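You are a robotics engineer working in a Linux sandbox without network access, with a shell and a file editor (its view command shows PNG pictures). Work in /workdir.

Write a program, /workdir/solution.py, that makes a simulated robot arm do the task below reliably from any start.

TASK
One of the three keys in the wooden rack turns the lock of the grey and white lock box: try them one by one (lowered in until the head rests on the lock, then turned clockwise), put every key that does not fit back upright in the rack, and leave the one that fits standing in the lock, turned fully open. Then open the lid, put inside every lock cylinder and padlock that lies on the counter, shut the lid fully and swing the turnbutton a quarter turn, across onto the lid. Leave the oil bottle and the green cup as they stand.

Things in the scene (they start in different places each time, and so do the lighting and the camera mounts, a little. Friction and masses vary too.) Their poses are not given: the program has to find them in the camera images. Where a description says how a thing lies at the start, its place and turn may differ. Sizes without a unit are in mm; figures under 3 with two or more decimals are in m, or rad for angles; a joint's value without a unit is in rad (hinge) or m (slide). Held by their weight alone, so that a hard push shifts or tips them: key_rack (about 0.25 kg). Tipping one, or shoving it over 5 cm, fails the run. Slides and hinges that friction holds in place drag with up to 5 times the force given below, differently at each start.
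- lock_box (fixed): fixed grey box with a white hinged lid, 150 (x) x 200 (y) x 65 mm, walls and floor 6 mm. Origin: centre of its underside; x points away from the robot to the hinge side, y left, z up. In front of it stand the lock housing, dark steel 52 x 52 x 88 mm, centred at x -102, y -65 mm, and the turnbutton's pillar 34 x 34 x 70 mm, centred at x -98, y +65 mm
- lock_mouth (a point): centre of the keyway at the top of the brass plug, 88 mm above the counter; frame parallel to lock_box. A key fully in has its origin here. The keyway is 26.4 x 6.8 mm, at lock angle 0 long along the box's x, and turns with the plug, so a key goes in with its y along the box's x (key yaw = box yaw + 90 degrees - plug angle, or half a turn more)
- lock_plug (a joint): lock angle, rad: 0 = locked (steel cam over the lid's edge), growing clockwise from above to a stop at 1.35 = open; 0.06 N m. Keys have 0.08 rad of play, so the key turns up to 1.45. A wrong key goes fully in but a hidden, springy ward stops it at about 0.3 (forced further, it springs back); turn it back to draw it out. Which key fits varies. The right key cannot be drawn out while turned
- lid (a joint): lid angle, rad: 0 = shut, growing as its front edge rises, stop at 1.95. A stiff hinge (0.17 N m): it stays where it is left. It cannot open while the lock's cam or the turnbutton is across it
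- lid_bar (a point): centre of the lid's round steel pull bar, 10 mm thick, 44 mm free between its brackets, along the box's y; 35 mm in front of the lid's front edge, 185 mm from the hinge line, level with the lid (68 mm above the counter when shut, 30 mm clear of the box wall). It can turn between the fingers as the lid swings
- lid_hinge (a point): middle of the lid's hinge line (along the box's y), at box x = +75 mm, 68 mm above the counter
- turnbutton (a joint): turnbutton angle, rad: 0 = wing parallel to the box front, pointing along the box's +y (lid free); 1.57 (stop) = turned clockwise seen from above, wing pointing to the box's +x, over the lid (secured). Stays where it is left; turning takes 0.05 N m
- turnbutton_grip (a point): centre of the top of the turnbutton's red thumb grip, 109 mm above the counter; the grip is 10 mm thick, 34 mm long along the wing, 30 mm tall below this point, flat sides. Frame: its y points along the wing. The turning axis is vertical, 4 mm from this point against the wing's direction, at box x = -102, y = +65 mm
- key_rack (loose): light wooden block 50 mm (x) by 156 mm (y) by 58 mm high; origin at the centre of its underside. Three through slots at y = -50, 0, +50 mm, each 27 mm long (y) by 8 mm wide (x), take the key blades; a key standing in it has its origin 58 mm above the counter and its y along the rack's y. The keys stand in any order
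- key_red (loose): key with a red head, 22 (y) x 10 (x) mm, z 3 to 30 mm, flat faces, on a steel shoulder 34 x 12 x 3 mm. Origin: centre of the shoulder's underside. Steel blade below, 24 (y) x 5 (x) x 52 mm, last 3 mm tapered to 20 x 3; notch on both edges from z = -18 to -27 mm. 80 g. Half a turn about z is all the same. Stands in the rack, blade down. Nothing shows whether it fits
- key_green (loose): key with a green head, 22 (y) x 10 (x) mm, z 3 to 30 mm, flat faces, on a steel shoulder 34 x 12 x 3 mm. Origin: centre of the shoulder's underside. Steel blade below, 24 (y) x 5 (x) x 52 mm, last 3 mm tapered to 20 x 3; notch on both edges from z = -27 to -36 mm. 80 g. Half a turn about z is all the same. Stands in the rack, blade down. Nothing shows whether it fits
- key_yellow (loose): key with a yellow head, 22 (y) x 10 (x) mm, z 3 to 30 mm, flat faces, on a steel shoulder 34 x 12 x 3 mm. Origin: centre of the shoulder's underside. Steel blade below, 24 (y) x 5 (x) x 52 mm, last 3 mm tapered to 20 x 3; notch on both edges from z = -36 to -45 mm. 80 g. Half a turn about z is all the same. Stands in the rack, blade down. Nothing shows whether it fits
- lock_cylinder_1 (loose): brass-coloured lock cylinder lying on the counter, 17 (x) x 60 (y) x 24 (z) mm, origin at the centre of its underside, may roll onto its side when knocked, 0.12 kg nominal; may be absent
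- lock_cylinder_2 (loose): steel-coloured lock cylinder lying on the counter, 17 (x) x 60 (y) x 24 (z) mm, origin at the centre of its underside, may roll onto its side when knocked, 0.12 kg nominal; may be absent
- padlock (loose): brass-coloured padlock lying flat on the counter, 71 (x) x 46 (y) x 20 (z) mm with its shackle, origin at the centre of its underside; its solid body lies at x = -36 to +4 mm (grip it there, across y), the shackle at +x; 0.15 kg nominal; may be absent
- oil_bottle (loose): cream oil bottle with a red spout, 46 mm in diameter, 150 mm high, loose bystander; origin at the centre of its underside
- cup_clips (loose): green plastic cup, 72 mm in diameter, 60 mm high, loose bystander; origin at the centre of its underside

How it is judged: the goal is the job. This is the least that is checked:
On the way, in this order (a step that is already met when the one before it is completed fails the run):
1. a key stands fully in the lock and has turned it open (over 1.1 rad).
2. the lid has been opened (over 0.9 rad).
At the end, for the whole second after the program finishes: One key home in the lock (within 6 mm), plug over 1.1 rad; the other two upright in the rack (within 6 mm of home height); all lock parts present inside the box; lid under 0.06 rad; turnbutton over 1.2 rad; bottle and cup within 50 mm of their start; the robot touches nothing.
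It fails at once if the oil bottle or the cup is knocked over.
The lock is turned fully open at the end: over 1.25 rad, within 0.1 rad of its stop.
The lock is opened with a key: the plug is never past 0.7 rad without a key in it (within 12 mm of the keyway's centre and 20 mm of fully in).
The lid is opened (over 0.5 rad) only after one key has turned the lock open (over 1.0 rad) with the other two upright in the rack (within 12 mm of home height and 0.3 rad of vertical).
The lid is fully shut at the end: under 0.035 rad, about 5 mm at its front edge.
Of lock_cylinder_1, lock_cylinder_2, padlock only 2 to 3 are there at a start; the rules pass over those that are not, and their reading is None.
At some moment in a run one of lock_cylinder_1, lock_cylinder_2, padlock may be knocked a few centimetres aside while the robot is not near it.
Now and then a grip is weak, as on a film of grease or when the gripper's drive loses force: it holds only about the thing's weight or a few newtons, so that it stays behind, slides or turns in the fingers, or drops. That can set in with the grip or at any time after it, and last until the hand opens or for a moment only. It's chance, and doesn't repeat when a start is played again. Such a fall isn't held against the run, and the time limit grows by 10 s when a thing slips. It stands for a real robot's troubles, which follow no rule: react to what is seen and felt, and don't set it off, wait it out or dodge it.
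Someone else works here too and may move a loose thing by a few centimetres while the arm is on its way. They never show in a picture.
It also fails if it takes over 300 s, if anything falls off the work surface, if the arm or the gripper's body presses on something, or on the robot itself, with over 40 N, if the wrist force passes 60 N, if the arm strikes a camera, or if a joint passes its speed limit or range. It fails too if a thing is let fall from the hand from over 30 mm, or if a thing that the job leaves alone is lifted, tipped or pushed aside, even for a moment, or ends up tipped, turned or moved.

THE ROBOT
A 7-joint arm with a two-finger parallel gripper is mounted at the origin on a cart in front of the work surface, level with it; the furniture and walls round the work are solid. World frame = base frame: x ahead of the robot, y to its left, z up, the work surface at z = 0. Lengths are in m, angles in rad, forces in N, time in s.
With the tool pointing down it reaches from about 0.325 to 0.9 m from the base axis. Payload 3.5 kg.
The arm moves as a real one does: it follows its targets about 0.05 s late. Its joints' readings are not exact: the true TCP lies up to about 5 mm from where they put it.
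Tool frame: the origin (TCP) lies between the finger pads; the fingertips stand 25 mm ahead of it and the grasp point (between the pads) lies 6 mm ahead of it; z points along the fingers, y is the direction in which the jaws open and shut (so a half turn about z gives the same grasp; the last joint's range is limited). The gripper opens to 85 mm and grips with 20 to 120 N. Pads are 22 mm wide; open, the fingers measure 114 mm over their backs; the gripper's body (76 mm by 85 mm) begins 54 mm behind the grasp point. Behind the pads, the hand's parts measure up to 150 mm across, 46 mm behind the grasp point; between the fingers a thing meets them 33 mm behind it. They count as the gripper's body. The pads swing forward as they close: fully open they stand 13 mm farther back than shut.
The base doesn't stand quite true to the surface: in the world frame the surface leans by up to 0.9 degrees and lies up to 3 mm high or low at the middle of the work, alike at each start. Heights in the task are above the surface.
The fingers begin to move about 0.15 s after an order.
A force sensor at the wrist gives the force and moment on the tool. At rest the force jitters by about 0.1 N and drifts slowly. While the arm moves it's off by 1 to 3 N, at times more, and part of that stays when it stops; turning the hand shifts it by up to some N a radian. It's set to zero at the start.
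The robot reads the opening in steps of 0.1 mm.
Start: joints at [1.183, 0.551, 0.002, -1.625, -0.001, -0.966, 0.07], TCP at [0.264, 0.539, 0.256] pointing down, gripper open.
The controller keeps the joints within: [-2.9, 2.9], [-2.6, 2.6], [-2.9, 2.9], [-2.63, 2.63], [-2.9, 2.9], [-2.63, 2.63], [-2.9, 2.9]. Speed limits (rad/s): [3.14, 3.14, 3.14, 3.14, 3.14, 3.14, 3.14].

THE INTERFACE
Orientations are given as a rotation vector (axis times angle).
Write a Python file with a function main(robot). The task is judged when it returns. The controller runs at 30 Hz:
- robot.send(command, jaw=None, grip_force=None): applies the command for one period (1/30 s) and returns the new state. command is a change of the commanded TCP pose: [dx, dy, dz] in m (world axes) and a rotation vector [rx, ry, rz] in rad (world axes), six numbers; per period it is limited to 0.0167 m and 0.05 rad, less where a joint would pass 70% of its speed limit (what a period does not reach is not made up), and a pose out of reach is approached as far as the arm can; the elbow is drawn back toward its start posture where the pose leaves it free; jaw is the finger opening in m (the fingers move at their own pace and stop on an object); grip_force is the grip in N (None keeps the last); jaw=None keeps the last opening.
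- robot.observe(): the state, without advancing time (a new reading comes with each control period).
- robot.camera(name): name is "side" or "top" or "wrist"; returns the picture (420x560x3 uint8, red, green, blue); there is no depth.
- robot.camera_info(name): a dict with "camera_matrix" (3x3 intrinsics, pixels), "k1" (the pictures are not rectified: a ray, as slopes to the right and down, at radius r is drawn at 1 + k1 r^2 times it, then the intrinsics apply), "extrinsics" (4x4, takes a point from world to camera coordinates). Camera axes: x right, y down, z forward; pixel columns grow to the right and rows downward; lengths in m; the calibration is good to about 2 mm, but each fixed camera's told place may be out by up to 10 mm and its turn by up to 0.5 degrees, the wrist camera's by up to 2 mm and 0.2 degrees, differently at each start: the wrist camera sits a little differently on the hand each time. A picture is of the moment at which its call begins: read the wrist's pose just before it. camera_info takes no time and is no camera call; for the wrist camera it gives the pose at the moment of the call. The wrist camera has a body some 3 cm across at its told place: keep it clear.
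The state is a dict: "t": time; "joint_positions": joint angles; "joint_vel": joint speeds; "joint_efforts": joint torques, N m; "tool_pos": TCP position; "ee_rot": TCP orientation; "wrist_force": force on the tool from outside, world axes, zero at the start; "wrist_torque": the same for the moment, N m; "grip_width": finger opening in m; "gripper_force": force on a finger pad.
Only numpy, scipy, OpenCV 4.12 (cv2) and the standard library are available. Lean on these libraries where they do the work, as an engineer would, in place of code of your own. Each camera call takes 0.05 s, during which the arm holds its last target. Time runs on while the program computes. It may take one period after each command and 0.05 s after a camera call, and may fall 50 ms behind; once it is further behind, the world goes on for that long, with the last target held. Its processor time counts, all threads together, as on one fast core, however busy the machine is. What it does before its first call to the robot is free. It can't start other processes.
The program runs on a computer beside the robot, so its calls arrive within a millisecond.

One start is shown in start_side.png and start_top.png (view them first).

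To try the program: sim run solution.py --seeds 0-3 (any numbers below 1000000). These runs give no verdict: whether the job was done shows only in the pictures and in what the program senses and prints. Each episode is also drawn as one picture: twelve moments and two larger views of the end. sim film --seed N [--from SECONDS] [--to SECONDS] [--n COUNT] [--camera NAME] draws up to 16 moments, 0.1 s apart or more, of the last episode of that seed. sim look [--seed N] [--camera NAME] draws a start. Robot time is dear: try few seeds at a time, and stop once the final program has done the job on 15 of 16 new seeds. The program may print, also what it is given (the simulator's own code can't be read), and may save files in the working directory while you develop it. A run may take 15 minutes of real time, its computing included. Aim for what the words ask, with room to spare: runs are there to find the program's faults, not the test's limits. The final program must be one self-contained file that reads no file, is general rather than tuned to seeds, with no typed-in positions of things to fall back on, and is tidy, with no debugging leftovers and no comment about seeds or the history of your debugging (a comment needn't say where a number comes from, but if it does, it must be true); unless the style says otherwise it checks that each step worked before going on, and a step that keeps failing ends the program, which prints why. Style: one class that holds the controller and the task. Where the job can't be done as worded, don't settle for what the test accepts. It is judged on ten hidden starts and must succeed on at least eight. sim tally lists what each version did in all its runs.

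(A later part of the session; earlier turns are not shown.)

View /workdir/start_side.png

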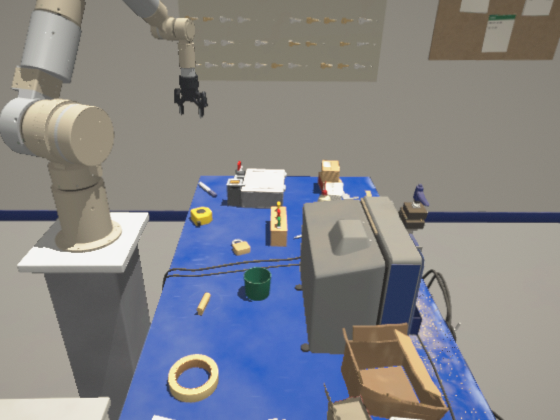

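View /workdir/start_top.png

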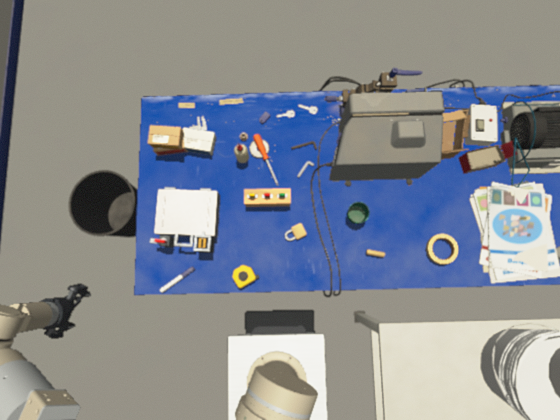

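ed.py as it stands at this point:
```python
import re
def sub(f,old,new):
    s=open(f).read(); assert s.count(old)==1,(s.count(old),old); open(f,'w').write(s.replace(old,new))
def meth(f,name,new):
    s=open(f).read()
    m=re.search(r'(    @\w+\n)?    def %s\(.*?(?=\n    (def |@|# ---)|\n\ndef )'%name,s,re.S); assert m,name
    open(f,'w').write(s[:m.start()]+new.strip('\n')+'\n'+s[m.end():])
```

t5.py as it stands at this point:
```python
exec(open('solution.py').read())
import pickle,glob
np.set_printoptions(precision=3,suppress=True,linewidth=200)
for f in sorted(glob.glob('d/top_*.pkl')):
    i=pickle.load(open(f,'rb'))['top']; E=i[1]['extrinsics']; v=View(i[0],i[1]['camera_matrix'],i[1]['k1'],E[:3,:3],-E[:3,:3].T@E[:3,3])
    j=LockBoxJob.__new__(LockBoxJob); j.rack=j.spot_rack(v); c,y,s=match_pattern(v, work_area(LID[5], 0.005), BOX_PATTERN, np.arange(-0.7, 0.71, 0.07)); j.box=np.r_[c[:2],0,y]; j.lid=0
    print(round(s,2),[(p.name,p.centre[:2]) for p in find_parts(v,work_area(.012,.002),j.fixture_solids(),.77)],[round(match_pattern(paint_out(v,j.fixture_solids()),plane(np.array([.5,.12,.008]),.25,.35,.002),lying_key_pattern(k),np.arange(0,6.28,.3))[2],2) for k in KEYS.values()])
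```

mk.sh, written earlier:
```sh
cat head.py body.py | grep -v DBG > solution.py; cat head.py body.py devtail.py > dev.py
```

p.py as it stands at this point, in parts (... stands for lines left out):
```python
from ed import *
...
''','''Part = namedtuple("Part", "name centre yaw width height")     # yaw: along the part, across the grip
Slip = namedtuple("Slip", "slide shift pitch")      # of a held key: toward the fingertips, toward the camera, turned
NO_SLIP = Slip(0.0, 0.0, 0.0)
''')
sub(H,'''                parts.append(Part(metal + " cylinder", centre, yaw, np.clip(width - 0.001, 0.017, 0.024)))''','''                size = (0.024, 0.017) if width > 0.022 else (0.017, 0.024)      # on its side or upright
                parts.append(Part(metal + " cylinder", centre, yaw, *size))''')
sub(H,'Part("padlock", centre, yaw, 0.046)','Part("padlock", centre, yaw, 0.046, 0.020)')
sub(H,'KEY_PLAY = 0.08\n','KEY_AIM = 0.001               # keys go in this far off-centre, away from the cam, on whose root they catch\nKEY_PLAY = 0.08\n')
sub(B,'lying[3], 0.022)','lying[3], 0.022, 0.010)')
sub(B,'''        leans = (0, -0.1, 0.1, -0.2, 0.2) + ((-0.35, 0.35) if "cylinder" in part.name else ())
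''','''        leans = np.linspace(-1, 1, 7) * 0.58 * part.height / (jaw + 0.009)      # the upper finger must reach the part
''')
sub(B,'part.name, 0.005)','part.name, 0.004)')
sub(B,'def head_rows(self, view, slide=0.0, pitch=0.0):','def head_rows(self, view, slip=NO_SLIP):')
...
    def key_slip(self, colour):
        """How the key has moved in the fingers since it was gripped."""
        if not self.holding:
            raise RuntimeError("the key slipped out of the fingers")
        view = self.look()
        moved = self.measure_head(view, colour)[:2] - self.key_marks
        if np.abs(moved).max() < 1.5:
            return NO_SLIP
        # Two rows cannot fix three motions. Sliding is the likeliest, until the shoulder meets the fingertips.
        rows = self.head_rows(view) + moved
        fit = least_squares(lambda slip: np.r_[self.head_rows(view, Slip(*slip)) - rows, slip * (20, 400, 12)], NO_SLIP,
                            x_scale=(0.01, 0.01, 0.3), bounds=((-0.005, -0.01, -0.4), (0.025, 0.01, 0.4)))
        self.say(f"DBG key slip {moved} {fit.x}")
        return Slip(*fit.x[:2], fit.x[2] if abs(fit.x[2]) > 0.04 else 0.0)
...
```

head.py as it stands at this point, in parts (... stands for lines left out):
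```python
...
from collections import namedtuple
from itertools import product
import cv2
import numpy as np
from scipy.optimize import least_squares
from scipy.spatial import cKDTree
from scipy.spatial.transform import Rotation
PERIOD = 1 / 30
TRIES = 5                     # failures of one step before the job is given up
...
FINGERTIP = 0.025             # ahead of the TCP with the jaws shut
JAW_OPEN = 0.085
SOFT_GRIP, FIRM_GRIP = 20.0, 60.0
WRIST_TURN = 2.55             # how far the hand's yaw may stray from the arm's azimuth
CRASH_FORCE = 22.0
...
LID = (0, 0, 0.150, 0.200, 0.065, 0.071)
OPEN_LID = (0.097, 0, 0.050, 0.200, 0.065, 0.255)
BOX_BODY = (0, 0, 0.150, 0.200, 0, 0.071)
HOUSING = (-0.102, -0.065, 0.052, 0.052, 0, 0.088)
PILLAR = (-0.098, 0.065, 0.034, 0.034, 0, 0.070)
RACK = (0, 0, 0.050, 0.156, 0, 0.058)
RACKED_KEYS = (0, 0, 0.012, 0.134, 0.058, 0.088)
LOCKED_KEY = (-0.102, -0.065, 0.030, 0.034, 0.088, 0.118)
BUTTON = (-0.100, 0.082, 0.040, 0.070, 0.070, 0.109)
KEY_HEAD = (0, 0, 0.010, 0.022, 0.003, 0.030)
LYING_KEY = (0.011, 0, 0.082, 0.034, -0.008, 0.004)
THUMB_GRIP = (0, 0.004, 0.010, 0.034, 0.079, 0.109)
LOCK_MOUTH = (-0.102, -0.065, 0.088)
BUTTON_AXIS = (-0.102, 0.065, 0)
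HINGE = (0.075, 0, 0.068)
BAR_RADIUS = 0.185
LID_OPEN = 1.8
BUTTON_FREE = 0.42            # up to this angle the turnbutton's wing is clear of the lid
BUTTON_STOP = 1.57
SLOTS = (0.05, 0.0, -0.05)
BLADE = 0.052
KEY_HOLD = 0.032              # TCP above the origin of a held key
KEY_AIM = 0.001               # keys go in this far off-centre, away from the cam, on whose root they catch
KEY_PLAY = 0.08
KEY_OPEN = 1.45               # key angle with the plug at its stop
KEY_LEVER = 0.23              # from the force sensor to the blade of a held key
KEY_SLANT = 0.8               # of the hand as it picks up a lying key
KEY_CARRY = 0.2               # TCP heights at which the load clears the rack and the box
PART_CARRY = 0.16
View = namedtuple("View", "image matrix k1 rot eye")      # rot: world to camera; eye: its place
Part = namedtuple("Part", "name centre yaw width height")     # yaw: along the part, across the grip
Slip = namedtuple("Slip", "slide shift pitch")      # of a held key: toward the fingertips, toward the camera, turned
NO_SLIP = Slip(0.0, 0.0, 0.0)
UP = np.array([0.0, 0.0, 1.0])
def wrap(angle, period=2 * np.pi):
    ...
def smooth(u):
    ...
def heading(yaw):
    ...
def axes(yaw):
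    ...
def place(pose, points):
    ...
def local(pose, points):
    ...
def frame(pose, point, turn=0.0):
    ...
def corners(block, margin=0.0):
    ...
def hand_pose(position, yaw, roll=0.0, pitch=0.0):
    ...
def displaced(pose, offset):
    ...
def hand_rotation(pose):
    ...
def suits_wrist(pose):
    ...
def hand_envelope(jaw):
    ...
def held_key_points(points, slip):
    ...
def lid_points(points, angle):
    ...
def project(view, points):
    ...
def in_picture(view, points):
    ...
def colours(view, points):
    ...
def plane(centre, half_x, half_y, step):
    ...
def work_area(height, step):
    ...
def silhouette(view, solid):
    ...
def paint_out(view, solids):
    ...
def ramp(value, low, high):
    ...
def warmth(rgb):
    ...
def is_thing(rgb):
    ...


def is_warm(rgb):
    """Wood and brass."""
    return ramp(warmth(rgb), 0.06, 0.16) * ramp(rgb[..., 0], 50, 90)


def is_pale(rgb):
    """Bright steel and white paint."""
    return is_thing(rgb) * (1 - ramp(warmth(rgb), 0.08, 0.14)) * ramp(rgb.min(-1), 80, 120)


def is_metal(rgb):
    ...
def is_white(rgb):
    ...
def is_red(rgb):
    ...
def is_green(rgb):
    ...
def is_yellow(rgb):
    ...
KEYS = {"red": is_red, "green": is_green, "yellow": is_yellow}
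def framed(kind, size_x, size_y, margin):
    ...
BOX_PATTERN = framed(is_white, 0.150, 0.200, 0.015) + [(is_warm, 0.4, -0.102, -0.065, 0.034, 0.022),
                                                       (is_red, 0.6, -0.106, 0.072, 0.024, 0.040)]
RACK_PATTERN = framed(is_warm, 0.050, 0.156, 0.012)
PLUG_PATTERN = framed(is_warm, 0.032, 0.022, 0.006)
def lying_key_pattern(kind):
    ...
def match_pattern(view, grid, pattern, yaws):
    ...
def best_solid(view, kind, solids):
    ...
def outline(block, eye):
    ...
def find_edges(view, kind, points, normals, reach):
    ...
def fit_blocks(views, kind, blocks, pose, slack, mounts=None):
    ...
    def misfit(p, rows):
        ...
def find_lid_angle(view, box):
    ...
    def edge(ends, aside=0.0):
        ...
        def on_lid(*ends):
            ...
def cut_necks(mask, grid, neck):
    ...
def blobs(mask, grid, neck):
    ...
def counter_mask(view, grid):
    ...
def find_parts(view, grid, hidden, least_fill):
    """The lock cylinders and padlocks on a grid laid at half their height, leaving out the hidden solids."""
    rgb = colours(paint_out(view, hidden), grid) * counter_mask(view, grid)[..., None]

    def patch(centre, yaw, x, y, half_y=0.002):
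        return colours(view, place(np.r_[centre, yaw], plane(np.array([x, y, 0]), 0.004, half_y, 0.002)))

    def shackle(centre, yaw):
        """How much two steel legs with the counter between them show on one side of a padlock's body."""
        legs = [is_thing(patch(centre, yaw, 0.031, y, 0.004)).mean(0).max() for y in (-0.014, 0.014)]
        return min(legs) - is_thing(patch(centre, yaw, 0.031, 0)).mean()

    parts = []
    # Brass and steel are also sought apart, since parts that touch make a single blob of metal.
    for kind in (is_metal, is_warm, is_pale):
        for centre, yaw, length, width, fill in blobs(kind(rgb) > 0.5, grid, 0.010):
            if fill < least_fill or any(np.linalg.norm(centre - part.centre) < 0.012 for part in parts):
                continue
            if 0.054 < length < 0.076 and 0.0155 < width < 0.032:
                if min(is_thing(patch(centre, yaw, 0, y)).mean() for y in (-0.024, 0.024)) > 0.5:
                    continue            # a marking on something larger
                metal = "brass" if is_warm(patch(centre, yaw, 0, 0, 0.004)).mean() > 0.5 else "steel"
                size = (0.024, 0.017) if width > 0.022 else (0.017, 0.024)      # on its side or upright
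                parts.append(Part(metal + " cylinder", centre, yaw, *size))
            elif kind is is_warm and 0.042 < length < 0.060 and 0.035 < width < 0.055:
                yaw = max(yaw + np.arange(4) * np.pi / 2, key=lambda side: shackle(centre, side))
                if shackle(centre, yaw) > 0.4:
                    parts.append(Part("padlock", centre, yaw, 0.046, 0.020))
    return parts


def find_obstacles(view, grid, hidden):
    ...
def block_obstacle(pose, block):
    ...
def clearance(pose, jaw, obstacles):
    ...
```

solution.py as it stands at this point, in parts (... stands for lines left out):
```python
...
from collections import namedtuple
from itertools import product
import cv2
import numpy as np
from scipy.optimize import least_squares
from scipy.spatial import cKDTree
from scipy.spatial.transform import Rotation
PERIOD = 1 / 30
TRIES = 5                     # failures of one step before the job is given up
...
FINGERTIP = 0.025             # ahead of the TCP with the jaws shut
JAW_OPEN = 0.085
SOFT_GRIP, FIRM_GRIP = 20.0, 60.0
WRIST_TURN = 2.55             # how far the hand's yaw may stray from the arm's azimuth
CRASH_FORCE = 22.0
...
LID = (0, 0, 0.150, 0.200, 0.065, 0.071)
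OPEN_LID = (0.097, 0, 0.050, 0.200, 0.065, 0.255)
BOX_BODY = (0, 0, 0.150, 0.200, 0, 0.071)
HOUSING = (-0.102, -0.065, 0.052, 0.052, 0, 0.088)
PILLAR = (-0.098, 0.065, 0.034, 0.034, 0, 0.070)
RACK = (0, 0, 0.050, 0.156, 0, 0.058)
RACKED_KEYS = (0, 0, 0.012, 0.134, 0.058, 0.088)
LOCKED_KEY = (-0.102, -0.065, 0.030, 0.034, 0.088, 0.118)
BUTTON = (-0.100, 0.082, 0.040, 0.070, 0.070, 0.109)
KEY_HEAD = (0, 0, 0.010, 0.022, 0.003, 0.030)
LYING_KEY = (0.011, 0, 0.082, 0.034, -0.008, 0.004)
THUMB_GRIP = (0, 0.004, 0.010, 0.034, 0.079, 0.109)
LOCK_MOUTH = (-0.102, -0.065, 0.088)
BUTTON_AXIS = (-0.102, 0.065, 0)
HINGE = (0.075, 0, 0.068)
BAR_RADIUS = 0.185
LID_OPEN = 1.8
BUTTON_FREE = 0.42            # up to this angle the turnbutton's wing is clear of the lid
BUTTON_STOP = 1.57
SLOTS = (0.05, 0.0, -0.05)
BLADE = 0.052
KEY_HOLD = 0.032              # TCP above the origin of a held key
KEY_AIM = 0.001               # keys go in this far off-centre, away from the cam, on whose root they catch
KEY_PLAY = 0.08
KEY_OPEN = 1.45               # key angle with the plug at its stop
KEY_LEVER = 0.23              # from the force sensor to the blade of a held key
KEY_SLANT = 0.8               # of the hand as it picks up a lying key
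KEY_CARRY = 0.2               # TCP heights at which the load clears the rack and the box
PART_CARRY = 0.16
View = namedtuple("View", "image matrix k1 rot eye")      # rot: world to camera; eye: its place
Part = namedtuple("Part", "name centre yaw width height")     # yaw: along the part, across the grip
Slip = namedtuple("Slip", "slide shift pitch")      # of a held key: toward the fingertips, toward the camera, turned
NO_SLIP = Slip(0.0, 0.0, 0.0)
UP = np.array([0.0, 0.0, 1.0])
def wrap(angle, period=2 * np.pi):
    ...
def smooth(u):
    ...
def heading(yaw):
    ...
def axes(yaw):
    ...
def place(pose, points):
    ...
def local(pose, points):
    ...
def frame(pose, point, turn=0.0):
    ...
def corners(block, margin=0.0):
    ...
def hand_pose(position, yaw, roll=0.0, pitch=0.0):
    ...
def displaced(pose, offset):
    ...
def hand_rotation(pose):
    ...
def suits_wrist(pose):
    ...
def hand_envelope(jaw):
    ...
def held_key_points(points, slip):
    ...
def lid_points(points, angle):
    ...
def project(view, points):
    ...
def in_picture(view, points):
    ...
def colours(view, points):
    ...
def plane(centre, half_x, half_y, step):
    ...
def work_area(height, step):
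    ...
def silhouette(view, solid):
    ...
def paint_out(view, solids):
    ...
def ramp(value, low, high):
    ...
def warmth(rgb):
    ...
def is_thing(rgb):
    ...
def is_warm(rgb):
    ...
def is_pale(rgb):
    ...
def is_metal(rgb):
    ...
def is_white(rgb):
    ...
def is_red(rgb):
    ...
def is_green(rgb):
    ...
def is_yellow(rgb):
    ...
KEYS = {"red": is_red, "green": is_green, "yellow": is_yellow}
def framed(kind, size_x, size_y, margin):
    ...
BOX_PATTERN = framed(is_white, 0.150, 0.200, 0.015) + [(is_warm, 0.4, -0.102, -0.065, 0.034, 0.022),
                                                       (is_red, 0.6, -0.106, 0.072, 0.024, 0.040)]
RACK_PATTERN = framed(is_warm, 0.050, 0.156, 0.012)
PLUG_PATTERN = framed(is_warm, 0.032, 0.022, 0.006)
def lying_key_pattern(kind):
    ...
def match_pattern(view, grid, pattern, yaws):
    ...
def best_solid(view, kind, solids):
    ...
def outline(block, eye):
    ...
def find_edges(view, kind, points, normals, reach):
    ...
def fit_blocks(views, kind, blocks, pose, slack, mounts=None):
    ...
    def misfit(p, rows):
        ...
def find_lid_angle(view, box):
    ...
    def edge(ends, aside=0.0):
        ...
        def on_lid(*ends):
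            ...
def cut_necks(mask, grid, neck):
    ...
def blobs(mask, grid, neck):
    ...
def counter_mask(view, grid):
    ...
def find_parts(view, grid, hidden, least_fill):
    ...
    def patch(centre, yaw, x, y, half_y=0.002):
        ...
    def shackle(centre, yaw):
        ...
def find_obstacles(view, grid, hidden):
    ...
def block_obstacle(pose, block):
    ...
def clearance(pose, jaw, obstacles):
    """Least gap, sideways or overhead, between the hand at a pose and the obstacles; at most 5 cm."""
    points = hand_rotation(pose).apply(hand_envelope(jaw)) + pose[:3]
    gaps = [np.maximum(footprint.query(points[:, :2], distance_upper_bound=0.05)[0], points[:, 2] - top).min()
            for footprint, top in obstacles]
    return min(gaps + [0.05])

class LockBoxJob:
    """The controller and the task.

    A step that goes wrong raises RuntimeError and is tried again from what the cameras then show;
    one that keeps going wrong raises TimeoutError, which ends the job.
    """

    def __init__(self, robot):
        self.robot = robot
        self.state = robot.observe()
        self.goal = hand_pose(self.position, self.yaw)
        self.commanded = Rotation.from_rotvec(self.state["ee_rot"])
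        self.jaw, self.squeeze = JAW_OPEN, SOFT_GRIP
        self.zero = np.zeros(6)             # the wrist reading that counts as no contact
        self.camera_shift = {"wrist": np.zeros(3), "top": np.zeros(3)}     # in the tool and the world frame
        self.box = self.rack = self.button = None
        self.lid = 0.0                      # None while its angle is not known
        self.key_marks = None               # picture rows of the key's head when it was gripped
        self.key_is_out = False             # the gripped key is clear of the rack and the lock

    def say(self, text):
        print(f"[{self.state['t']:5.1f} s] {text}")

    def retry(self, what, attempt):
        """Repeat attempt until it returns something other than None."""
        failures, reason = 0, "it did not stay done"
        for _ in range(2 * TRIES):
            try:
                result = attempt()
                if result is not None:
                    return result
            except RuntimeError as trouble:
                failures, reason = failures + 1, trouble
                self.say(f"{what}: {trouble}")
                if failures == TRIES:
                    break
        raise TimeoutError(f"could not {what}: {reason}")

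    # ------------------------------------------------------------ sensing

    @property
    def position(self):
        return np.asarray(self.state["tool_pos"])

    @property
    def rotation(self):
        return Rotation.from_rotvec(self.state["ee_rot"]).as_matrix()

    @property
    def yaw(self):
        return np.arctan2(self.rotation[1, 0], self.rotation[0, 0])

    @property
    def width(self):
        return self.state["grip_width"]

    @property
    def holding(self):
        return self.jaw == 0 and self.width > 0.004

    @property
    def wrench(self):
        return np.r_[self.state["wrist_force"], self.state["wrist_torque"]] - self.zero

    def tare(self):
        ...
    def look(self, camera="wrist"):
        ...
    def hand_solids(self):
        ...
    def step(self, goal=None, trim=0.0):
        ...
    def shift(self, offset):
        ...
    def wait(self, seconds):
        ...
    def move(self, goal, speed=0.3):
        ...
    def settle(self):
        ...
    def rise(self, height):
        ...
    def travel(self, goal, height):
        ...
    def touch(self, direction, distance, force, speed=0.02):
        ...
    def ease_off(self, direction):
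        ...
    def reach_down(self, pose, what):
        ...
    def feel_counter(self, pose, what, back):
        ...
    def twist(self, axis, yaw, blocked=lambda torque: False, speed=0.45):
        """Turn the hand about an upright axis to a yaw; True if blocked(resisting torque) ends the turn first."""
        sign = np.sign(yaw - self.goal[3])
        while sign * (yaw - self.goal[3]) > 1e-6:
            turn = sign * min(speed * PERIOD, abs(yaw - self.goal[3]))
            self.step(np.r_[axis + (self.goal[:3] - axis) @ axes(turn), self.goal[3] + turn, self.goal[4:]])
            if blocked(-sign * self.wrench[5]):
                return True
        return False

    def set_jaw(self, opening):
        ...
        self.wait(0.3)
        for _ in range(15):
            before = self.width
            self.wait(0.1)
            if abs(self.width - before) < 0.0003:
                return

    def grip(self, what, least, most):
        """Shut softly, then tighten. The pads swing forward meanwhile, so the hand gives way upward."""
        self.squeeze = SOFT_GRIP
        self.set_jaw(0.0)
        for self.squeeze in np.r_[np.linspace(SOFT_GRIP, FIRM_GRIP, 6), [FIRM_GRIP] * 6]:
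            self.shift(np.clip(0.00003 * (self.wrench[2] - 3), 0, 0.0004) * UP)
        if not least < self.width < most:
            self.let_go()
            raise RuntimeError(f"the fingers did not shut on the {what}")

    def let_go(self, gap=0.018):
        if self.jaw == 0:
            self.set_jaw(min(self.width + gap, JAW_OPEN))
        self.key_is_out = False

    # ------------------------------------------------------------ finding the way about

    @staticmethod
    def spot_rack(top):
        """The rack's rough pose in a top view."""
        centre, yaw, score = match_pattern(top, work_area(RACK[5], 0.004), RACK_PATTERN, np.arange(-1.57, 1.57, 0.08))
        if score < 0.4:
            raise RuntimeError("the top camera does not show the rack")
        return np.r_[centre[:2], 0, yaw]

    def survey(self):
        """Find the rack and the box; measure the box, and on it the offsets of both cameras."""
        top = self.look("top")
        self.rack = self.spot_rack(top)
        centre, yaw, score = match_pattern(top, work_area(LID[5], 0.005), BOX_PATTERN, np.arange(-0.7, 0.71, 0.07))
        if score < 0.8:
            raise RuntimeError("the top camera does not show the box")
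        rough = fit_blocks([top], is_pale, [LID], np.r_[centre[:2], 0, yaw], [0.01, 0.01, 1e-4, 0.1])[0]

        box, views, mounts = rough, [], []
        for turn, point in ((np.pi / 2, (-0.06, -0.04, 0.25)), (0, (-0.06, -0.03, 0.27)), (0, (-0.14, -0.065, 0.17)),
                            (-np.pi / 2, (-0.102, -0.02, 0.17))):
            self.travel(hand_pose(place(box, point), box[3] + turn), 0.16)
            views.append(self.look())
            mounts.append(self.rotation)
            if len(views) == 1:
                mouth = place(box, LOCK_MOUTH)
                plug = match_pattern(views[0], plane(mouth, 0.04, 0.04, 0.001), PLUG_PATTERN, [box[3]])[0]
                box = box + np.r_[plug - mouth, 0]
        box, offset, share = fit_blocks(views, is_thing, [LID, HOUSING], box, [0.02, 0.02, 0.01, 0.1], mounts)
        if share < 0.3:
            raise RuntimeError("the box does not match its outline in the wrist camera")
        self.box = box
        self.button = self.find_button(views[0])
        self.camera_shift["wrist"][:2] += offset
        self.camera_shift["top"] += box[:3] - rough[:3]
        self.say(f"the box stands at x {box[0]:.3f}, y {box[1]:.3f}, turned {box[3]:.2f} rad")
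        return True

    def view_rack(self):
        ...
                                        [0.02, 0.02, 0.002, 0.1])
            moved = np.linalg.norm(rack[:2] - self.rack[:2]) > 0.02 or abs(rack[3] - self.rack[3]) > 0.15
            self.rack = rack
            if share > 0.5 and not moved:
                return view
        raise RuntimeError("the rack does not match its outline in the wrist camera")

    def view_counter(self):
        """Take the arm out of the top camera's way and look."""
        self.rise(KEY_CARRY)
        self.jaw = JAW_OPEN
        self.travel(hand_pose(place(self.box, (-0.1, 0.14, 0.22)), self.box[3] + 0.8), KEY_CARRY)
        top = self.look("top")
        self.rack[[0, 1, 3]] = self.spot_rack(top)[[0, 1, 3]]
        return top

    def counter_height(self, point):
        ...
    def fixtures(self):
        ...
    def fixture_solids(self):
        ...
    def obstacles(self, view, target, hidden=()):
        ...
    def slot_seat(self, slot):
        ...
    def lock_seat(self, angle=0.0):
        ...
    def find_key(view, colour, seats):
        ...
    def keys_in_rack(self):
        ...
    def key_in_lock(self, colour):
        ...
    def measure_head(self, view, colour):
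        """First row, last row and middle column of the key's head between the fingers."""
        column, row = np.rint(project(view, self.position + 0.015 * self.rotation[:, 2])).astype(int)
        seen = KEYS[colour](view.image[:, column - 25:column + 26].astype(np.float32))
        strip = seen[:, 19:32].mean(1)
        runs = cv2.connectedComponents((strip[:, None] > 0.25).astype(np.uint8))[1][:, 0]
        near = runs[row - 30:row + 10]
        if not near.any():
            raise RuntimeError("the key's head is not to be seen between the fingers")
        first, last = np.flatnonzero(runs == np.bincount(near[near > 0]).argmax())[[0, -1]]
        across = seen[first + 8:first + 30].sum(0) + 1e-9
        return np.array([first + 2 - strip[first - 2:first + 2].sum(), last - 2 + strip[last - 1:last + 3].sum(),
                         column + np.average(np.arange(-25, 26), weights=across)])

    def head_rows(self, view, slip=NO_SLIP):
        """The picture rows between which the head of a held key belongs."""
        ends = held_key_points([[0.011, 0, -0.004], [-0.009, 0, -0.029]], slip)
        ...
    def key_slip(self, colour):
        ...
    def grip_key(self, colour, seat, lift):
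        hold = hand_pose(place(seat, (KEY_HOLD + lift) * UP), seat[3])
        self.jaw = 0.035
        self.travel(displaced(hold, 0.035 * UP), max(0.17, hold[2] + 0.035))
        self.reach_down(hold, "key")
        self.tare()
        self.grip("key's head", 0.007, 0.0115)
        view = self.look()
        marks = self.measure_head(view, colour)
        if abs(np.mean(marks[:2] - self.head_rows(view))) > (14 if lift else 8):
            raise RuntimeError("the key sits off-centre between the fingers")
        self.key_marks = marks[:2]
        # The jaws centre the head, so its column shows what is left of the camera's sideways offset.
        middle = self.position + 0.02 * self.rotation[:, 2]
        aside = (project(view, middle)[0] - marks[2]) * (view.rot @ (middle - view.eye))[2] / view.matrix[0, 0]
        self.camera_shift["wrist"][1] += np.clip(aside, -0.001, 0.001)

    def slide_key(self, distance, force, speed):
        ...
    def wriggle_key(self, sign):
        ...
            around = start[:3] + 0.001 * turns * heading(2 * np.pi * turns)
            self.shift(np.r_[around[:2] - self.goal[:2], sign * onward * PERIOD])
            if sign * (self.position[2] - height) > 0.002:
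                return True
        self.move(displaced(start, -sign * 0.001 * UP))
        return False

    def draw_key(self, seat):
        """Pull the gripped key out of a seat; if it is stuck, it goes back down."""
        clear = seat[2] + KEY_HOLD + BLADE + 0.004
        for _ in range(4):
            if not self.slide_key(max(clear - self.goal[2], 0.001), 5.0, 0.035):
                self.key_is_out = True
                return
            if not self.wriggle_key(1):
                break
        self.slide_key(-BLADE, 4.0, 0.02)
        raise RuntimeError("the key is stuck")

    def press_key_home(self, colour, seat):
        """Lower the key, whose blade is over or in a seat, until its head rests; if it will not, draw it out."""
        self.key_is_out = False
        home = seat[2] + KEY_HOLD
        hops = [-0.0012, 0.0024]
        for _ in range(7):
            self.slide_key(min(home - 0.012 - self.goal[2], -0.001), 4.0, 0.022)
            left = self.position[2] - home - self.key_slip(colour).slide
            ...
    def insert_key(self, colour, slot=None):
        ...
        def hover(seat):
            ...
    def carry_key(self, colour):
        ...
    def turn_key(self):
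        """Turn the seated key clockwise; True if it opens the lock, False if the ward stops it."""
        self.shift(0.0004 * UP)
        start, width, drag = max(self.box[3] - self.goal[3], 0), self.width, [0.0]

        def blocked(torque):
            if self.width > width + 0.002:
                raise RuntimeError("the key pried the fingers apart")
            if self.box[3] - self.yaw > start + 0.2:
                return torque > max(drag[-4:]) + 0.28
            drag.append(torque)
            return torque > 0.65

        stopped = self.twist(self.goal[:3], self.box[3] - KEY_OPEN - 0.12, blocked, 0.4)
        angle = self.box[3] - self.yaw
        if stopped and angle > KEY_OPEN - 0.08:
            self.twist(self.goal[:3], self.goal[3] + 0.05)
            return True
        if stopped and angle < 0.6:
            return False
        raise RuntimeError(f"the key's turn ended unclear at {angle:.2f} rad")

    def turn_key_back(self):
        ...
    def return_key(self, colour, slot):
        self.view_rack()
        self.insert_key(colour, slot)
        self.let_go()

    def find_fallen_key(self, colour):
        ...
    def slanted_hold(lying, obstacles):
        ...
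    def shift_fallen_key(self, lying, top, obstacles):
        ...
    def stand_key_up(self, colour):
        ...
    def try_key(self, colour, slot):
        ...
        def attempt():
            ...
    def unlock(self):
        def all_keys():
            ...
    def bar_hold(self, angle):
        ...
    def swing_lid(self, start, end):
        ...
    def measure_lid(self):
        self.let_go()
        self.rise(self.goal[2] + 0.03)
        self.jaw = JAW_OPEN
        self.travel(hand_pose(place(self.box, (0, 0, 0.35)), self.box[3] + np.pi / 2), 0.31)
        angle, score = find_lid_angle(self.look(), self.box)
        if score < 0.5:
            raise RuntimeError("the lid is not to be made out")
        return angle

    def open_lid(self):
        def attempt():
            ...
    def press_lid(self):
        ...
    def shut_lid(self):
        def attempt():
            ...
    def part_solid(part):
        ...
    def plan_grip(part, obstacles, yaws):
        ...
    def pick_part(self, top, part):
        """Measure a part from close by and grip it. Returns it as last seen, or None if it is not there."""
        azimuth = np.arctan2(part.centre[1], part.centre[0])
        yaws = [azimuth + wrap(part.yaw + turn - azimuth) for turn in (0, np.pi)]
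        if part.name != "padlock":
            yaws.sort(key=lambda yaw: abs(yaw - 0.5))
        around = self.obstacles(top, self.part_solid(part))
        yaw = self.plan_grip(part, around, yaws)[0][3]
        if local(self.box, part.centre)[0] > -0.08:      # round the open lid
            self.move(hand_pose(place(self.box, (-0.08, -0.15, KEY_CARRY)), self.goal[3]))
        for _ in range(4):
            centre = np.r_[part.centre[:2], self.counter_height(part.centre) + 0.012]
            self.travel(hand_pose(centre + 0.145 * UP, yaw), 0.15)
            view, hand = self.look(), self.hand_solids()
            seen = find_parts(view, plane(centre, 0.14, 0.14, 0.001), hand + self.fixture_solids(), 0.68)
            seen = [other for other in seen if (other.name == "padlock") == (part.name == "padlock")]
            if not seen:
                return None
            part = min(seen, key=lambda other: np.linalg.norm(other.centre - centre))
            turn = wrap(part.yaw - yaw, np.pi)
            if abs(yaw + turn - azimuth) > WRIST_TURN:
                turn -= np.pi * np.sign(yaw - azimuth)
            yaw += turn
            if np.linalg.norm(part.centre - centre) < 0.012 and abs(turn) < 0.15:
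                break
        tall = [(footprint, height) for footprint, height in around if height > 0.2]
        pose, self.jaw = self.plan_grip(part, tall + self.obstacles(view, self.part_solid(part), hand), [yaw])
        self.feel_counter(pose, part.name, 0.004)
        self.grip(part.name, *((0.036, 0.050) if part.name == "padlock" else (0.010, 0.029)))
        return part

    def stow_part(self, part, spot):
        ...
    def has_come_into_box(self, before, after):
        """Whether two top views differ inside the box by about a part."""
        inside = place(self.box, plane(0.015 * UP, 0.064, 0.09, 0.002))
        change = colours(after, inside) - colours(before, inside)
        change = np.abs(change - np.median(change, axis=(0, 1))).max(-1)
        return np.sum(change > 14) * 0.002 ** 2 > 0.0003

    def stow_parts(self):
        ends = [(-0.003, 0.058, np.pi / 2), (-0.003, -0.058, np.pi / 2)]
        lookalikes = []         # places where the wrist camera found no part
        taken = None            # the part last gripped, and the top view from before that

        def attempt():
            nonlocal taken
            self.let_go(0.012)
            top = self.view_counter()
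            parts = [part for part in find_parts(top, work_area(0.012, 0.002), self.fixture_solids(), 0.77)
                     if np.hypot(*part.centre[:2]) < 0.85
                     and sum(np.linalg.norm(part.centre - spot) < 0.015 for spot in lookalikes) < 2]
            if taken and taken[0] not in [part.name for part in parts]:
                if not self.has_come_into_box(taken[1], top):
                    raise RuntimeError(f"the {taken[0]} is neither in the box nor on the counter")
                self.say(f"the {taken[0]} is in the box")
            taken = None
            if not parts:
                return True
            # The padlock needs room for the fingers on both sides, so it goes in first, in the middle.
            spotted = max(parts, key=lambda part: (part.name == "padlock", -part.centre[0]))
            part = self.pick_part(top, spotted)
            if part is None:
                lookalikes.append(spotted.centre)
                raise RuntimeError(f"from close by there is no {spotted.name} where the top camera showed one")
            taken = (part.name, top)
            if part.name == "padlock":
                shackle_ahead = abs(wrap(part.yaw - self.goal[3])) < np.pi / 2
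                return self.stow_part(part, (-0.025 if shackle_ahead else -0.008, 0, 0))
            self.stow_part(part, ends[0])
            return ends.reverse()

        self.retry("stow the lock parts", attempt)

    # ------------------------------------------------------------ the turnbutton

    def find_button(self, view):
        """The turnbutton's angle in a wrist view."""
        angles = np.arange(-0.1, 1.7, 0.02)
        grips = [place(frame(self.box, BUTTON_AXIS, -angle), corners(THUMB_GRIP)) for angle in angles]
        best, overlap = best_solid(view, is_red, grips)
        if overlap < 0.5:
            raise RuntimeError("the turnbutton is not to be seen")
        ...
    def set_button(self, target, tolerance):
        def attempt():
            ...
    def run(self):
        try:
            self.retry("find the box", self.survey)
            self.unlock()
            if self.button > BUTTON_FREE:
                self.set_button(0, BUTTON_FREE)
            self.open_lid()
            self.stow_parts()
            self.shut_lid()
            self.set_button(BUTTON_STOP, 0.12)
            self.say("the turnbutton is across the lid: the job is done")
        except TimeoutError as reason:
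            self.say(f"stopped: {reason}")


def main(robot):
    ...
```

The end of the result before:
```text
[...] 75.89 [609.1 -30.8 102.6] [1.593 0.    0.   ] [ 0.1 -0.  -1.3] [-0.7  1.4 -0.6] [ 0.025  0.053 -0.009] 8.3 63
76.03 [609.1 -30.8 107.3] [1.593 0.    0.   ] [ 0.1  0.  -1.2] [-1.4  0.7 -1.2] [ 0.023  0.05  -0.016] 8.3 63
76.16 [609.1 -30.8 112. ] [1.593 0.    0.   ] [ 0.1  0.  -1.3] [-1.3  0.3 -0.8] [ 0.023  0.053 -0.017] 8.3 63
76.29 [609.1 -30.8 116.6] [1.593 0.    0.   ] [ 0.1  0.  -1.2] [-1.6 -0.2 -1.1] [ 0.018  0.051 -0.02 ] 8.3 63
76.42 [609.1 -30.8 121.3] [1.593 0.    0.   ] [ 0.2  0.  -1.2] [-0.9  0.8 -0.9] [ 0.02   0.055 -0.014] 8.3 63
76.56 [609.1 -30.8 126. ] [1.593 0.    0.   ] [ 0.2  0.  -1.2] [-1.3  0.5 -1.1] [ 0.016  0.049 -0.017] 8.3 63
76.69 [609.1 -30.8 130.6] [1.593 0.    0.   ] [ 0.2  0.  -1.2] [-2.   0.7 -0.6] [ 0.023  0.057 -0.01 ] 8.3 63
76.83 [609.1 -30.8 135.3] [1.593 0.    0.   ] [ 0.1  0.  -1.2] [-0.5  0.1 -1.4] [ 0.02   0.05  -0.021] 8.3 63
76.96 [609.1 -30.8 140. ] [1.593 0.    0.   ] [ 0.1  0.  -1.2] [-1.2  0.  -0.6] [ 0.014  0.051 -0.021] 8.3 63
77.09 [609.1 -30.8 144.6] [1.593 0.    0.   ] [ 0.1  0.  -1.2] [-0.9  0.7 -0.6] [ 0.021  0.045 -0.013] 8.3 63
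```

```bash
cd /workdir; cat > p.py <<'E'
from ed import *
H='head.py';B='body.py'
sub(H,'KEY_AIM = 0.001               #','KEY_AIM = 0.0006              #')
sub(H,'''def is_pale(''','''def is_brass(rgb):
    return is_warm(rgb) * ramp(rgb[..., 2] / (rgb[..., 1] + 1), 0.28, 0.4)


def is_pale(''')
sub(H,'''    # Brass and steel are also sought apart, since parts that touch make a single blob of metal.
    for kind in (is_metal, is_warm, is_pale):
        for centre, yaw, length, width, fill in blobs(kind(rgb) > 0.5, grid, 0.010):''','''    # Parts that touch make one blob of metal, which comes apart by colour or at a neck.
    for kind, neck in ((is_metal, 0.010), (is_brass, 0.010), (is_pale, 0.010), (is_brass, 0.026)):
        for centre, yaw, length, width, fill in blobs(kind(rgb) > 0.5, grid, neck):''')
sub(H,'elif kind is is_warm and','elif kind is is_brass and')
sub(B,'''    @property
    def wrench(self):''','''    @property
    def gripping_firmly(self):
        return self.state["gripper_force"] > FIRM_GRIP / 2

    @property
    def wrench(self):''')
meth(B,'grip','''
    def grip(self, what, least, most):
        """Shut on a thing and check the opening and the pads' force."""
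        for _ in range(3):
            # Shut softly, then tighten: the pads swing forward meanwhile, so the hand gives way upward.
            self.squeeze = SOFT_GRIP
            self.set_jaw(0.0)
            for self.squeeze in np.r_[np.linspace(SOFT_GRIP, FIRM_GRIP, 6), [FIRM_GRIP] * 6]:
                self.shift(np.clip(0.00003 * (self.wrench[2] - 3), 0, 0.0004) * UP)
            if not least < self.width < most:
                self.let_go(0.012)
                raise RuntimeError(f"the fingers did not shut on the {what}")
            if self.gripping_firmly:
                return
            self.say(f"the pads press the {what} with only {self.state['gripper_force']:.0f} N")
            self.let_go(0.012)
        raise RuntimeError(f"the grip on the {what} stays weak")
''')
sub(B,'''        self.key_is_out = False

    # ---''','''        self.key_is_out = False

    def put_down(self, gap):
        """Let go of whatever is held, after lowering it until it is borne."""
        if self.holding:
            self.tare()
            self.touch(-UP, self.goal[2], 4.0, 0.03)
        self.let_go(gap)

    # ---''')
sub(B,'''        sign = np.sign(yaw - self.goal[3])
''','''        sign, width = np.sign(yaw - self.goal[3]), self.width
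''')
sub(B,'''            if blocked(-sign''','''            if self.width > width + 0.003:
                raise RuntimeError("the fingers were pried apart")
            if blocked(-sign''')
sub(B,'''        start, width, drag = max(self.box[3] - self.goal[3], 0), self.width, [0.0]
''','''        start, drag = max(self.box[3] - self.goal[3], 0), [0.0]
''')
sub(B,'''            if self.width > width + 0.002:
                raise RuntimeError("the key pried the fingers apart")
''','')
sub(B,'''        if stopped and angle < 0.6:''','''        if stopped and angle < 0.6 and self.gripping_firmly:''')
sub(B,'''        across = seen[first + 8:first + 30].sum(0) + 1e-9
        return np.array([first + 2 - strip[first - 2:first + 2].sum(), last - 2 + strip[last - 1:last + 3].sum(),
                         column + np.average(np.arange(-25, 26), weights=across)])
''','''        across = seen[first + 8:first + 30].sum(0) + 1e-9
        front, rear = first + 2 - strip[first - 2:first + 2].sum(), last - 2 + strip[last - 1:last + 3].sum()
        length = np.ptp(self.head_rows(view))
        if rear > front + length + 10:      # something of the same colour shows behind the head
            rear = front + length
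        return np.array([front, rear, column + np.average(np.arange(-25, 26), weights=across)])
''')
sub(B,'if np.abs(moved).max() < 1.5:','if abs(moved[0]) < 1.5:')
sub(B,'abs(np.mean(marks[:2] - self.head_rows(view))) > (14 if lift else 8)','abs(marks[0] - self.head_rows(view)[0]) > (14 if lift else 8)')
meth(B,'draw_key','''
    def draw_key(self, seat):
        """Pull the gripped key out of a seat; if it is stuck or the grip gives out, it goes back down."""
        clear = seat[2] + KEY_HOLD + BLADE + 0.004
        for _ in range(4):
            stuck = self.slide_key(max(clear - self.goal[2], 0.001), 5.0, 0.035)
            if not stuck or not self.wriggle_key(1):
                break
        if not self.holding:
            raise RuntimeError("the key stayed behind")
        if stuck or not self.gripping_firmly:
            self.slide_key(-BLADE - 0.01, 4.0, 0.022)
            raise RuntimeError("the key is stuck" if stuck else "the grip on the key gave out")
        self.key_is_out = True
''')
sub(B,'''            self.let_go()
            at_lock =''','''            self.put_down(0.018)
            at_lock =''')
sub(B,'''            if not self.holding:
                raise RuntimeError("the pull bar slipped out of the fingers")''','''            if not self.holding or self.width > 0.02:
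                raise RuntimeError("the pull bar slipped from the fingers")''')
sub(B,'''        self.jaw = JAW_OPEN
        self.travel(hand_pose(place(self.box, (-0.1, 0.14''','''        self.jaw = JAW_OPEN
        self.go_round_lid(self.position)
        self.travel(hand_pose(place(self.box, (-0.1, 0.14''')
sub(B,'''    def view_counter(self):''','''    def go_round_lid(self, point):
        """Pass the box's front right corner if the way to or from a point would cross the open lid."""
        x, y, _ = local(self.box, point)
        if self.lid and x > -0.06 and y < -0.1:
            self.move(hand_pose(place(self.box, (-0.08, -0.15, KEY_CARRY)), self.goal[3]))

    def view_counter(self):''')
sub(B,'''        if local(self.box, part.centre)[0] > -0.08:      # round the open lid
            self.move(hand_pose(place(self.box, (-0.08, -0.15, KEY_CARRY)), self.goal[3]))
''','''        self.go_round_lid(part.centre)
''')
sub(B,'''        self.camera_shift["top"] += box[:3] - rough[:3]
''','''        self.camera_shift["top"] += box[:3] - rough[:3]
        self.rack[:2] += box[:2] - rough[:2]
        self.parts = {part.name: part for part in self.spot_parts(top._replace(eye=top.eye + box[:3] - rough[:3]))}
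''')
sub(B,'''turned {box[3]:.2f} rad")''','''turned {box[3]:.2f} rad; "
                 f"on the counter: {', '.join(self.parts)}")''')
sub(B,'''    def survey(self):
        """Find the rack and the box;''','''    def spot_parts(self, top):
        """The lock parts that a top view shows within reach."""
        parts = find_parts(top, work_area(0.012, 0.002), self.fixture_solids(), 0.77)
        return [part for part in parts if np.hypot(*part.centre[:2]) < 0.85]

    def survey(self):
        """Find the rack, the box and the parts;''')
sub(B,'''        self.lid = 0.0 ''','''        self.parts = {}                     # by name, the parts still to be stowed, as last seen
        self.lid = 0.0 ''')
sub(B,'> 0.0003\n\n    def stow_parts','> 0.0005\n\n    def stow_parts')
meth(B,'stow_parts','''
    def stow_parts(self):
        ends = [(-0.003, 0.058, np.pi / 2), (-0.003, -0.058, np.pi / 2)]
        empty = []              # places where the wrist camera found no part
        taken = None            # the name of the part last gripped, and the top view from before that

        def attempt():
            nonlocal taken
            self.put_down(0.012)
            top = self.view_counter()
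            # What the wrist camera has twice found to be no part is a lookalike.
            spotted = self.spot_parts(top)
            lookalikes = [part for part in spotted if sum(np.linalg.norm(part.centre - spot) < 0.015 for spot in empty) > 1]
            seen = {part.name: part for part in spotted if all(part is not other for other in lookalikes)}
            for part in lookalikes:
                self.parts.pop(part.name, None)
            if taken and taken[0] not in seen and self.has_come_into_box(taken[1], top):
                self.parts.pop(taken[0], None)
                self.say(f"the {taken[0]} is in the box")
                taken = None
            self.parts.update(seen)
            if not self.parts:
                return True
            # The padlock needs room for the fingers on both sides, so it goes in first, in the middle.
            wanted = max(self.parts.values(), key=lambda part: (part.name in seen, part.name == "padlock"))
            part = self.pick_part(top, wanted)
            if part is None:
                empty.append(wanted.centre)
                raise RuntimeError(f"the {wanted.name} is not where it was last seen")
            taken = (wanted.name, top)
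            if part.name == "padlock":
                shackle_ahead = abs(wrap(part.yaw - self.goal[3])) < np.pi / 2
                return self.stow_part(part, (-0.025 if shackle_ahead else -0.008, 0, 0))
            self.stow_part(part, ends[0])
            return ends.reverse()

        self.retry("stow the lock parts", attempt)
''')
E
python3 p.py; sh mk.sh; sed -i 's/,\[round(match.*$/)/' t5.py; python3 t5.py | sed 's/np.float32//g;s/array//g' | sed 's/cylinder/c/g'| cut -c1-170; sim run dev.py --seeds 8-11 | grep -v 'DBG find.* 0.0 0.[0678]\|DBG Part\|DBG marks\|DBG change\|DBG z\|DBG button'
```

```text
1.36 [('brass c', ([ 0.414, -0.08 ])), ('steel c', ([ 0.336, -0.319]))]
1.37 [('brass c', ([ 0.389, -0.317])), ('padlock', ([ 0.484, -0.412]))]
1.41 [('steel c', ([ 0.509, -0.007])), ('brass c', ([ 0.487, -0.361]))]
1.38 [('brass c', ([ 0.485, -0.036])), ('padlock', ([ 0.476, -0.327]))]
1.35 [('brass c', ([ 0.361, -0.304])), ('padlock', ([0.416, 0.04 ]))]
1.3 [('steel c', ([0.497, 0.002])), ('brass c', ([ 0.506, -0.387])), ('padlock', ([ 0.414, -0.392]))]
1.34 [('steel c', ([ 0.522, -0.304])), ('brass c', ([ 0.388, -0.36 ])), ('padlock', ([0.477, 0.054]))]
1.33 [('brass c', ([0.548, 0.084])), ('steel c', ([ 0.404, -0.345]))]
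1.34 [('steel c', ([ 0.555, -0.444])), ('brass c', ([ 0.473, -0.383]))]
1.37 [('brass c', ([ 0.525, -0.385])), ('steel c', ([ 0.43 , -0.357])), ('padlock', ([ 0.443, -0.092]))]
1.32 [('steel c', ([ 0.414, -0.283])), ('brass c', ([ 0.388, -0.374])), ('padlock', ([0.464, 0.027]))]
1.34 [('steel c', ([ 0.523, -0.361])), ('brass c', ([ 0.447, -0.09 ])), ('padlock', ([ 0.434, -0.362]))]
1.32 [('brass c', ([ 0.336, -0.408])), ('padlock', ([ 0.521, -0.004]))]
1.36 [('steel c', ([ 0.519, -0.355])), ('padlock', ([ 0.455, -0.029]))]
1.3 [('steel c', ([0.441, 0.067])), ('padlock', ([ 0.344, -0.33 ])), ('steel c', ([0.446, 0.336]))]
1.3 [('brass c', ([ 0.446, -0.338])), ('steel c', ([ 0.404, -0.438])), ('padlock', ([ 0.445, -0.037]))]
1.31 [('brass c', ([ 0.557, -0.062])), ('padlock', ([ 0.505, -0.292]))]
1.34 [('brass c', ([0.469, 0.01 ])), ('steel c', ([ 0.339, -0.407])), ('padlock', ([ 0.504, -0.488]))]
1.34 [('brass c', ([ 0.523, -0.286])), ('steel c', ([ 0.499, -0.023])), ('padlock', ([ 0.462, -0.348]))]
1.31 [('brass c', ([ 0.573, -0.09 ])), ('padlock', ([ 0.412, -0.401]))]
seed 8: ran (126.32 s, 1.27 s of it while the program computed)
  peaks (forces smoothed over 0.04 s; joint_speed as a share of its limit): {'wrist_N': 22.06, 'joint_speed': 0.49}; upsets: ['padlock knocked at 20.1 s']
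  printed:
    [  8.7 s] the box stands at x 0.559, y 0.220, turned 0.11 rad; on the counter: brass cylinder, padlock
    [ 26.8 s] DBG insert left 0.0028 off [-0.0004 -0.    ]
    [ 27.8 s] DBG turn True 0.31 drag 0.08
    [ 27.8 s] the green key does not fit
    [ 39.4 s] DBG insert left 0.0005 off [-0. -0.]
    [ 56.2 s] DBG insert left 0.0028 off [-0.0006  0.    ]
    [ 60.0 s] DBG turn True 1.46 drag 0.08
    [ 60.1 s] the yellow key fits
    [ 76.9 s] DBG lid 1.800 0.76
    [ 76.9 s] the lid is open
    DBG plan (np.float64(0.00023018109061905426), array([ 0.5187,  0.071 ,  0.027 , -0.2915,  0.    ,  0.    ]))
    DBG plan (np.float64(0.0005376155064966845), array([ 0.5221,  0.0701,  0.0264, -0.2915,  0.    ,  0.    ]))
    [ 85.0 s] DBG short 0.0166
    [ 85.2 s] stow the lock parts: a finger landed on top of something at the padlock
    DBG plan (np.float64(0.00023018109061905426), array([ 0.5187,  0.071 ,  0.027 , -0.2915,  0.    ,  0.    ]))
    DBG plan (np.float64(0.00046032083099486966), array([ 0.5222,  0.0701,  0.0264, -0.2861,  0.    ,  0.    ]))
    [ 94.7 s] DBG short 0.0167
    [ 95.0 s] stow the lock parts: a finger landed on top of something at the padlock
    DBG plan (np.float64(0.00023018109061905426), array([ 0.5187,  0.071 ,  0.027 , -0.2915,  0.    ,  0.    ]))
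    DBG plan (np.float64(0.0003435389535659441), array([ 0.5222,  0.0701,  0.0264, -0.2838,  0.    ,  0.    ]))
    [104.7 s] DBG short 0.0167
    [105.0 s] stow the lock parts: a finger landed on top of something at the padlock
    DBG plan (np.float64(0.0001058979297587615), array([ 0.519 ,  0.071 ,  0.027 , -0.3218,  0.    ,  0.    ]))
    DBG plan (np.float64(0.0001568049061808586), array([ 0.5222,  0.0702,  0.0264, -0.2783,  0.    ,  0.    ]))
    [114.7 s] DBG short 0.0168
    [115.0 s] stow the lock parts: a finger landed on top of something at the padlock
    DBG plan (np.float64(0.00023018109061905426), array([ 0.5187,  0.071 ,  0.027 , -0.2915,  0.    ,  0.    ]))
    DBG plan (np.float64(0.0001517120369927748), array([ 0.5225,  0.07  ,  0.0264, -0.2663,  0.    ,  0.    ]))
    [124.7 s] DBG short 0.0167
    [124.9 s] stow the lock parts: a finger landed on top of something at the padlock
    [124.9 s] stopped: could not stow the lock parts: a finger landed on top of something at the padlock
    d/run_5594.pkl
seed 9: ran (16.41 s, 0.24 s of it while the program computed)
  peaks (forces smoothed over 0.04 s; joint_speed as a share of its limit): {'wrist_N': 2.03, 'joint_speed': 0.44}
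  printed:
    [  8.6 s] the box stands at x 0.562, y 0.251, turned 0.11 rad; on the counter: steel cylinder, padlock
    DBG find green 1 0.0 0.54
    DBG find yellow 2 0.0 0.43
    [ 12.7 s] find the keys: the rack shows only these keys: ['red', 'green']
    DBG find green 1 0.0 0.56
    DBG find yellow 2 0.0 0.43
    [ 13.3 s] find the keys: the rack shows only these keys: ['red', 'green']
    DBG find green 1 0.0 0.56
    DBG find yellow 2 0.0 0.43
    [ 13.9 s] find the keys: the rack shows only these keys: ['red', 'green']
    DBG find green 1 0.0 0.56
    DBG find yellow 2 0.0 0.42
    [ 14.5 s] find the keys: the rack shows only these keys: ['red', 'green']
    DBG find green 1 0.0 0.56
    DBG find yellow 2 0.0 0.45
    [ 15.1 s] find the keys: the rack shows only these keys: ['red', 'green']
    [ 15.1 s] stopped: could not find the keys: the rack shows only these keys: ['red', 'green']
    d/run_5616.pkl
seed 10: ran (120.22 s, 0.78 s of it while the program computed)
  peaks (forces smoothed over 0.04 s; joint_speed as a share of its limit): {'wrist_N': 19.64, 'joint_speed': 0.49}; upsets: ['lock_cylinder_2 knocked at 22.7 s']
  printed:
    [  8.6 s] the box stands at x 0.546, y 0.302, turned -0.14 rad; on the counter: steel cylinder, padlock
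    [ 18.3 s] the pads press the key's head with only 5 N
    [ 19.5 s] the pads press the key's head with only 4 N
    [ 30.1 s] DBG insert left 0.0022 off [-0.0006  0.    ]
    [ 33.9 s] DBG turn True 1.47 drag 0.19
    [ 34.0 s] the yellow key fits
    [ 50.9 s] DBG lid 1.800 0.82
    [ 50.9 s] the lid is open
    DBG plan (np.float64(0.015), array([ 0.3357, -0.3357,  0.027 , -0.1526,  0.    ,  0.    ]))
    DBG plan (np.float64(0.015), array([ 0.3436, -0.3318,  0.0324, -0.1853,  0.    ,  0.    ]))
    [ 60.4 s] DBG short -0.0115
    [ 69.0 s] DBG set down 0.0026 0.044759
    [ 71.9 s] the padlock is in the box
    DBG plan (np.float64(0.015), array([0.475, 0.051, 0.027, 0.   , 0.   , 0.   ]))
    DBG plan (np.float64(0.015), array([ 0.478 ,  0.0545,  0.0262, -0.    ,  0.    ,  0.    ]))
    [ 79.0 s] DBG short -0.0027
    [ 87.8 s] DBG set down 0.0069 0.014872
    [ 90.7 s] the steel cylinder is in the box
    [106.4 s] DBG lid gap 0.0020
    [106.9 s] the lid is shut
    [118.8 s] the turnbutton is across the lid: the job is done
    d/run_5460.pkl
seed 11: stopped at 83.28 s: the force at the wrist passed 60 N (83.28 s, 0.5 s of it while the program computed)
  peaks (forces smoothed over 0.04 s; joint_speed as a share of its limit): {'wrist_N': 61.59, 'joint_speed': 0.48}; upsets: ['padlock knocked at 25.6 s']
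  printed:
    [  8.5 s] the box stands at x 0.581, y 0.264, turned -0.19 rad; on the counter: brass cylinder, padlock
    [ 17.9 s] the pads press the key's head with only 2 N
    [ 28.1 s] DBG insert left 0.0018 off [-0.0008 -0.    ]
    [ 29.1 s] DBG turn True 0.31 drag 0.30
    [ 29.1 s] the yellow key does not fit
    [ 40.6 s] DBG insert left 0.0005 off [0. 0.]
    [ 57.4 s] DBG insert left 0.0022 off [-0.0009  0.0002]
    [ 61.2 s] DBG turn True 1.47 drag 0.30
    [ 61.4 s] the green key fits
    [ 78.2 s] DBG lid 1.800 0.85
    [ 78.2 s] the lid is open
    DBG plan (np.float64(0.0003383563813152606), array([0.4695, 0.0535, 0.027 , 0.7854, 0.    , 0.    ]))
    DBG plan (np.float64(0.0003031335663743202), array([0.4716, 0.0529, 0.0253, 0.8157, 0.    , 0.    ]))
    d/run_5807.pkl
seed 8 drawn, picture: /workdir/pics/film_44_8.png
seed 9 drawn, picture: /workdir/pics/film_44_9.png
seed 10 drawn, picture: /workdir/pics/film_44_10.png
seed 11 drawn, picture: /workdir/pics/film_44_11.png
4 run
```

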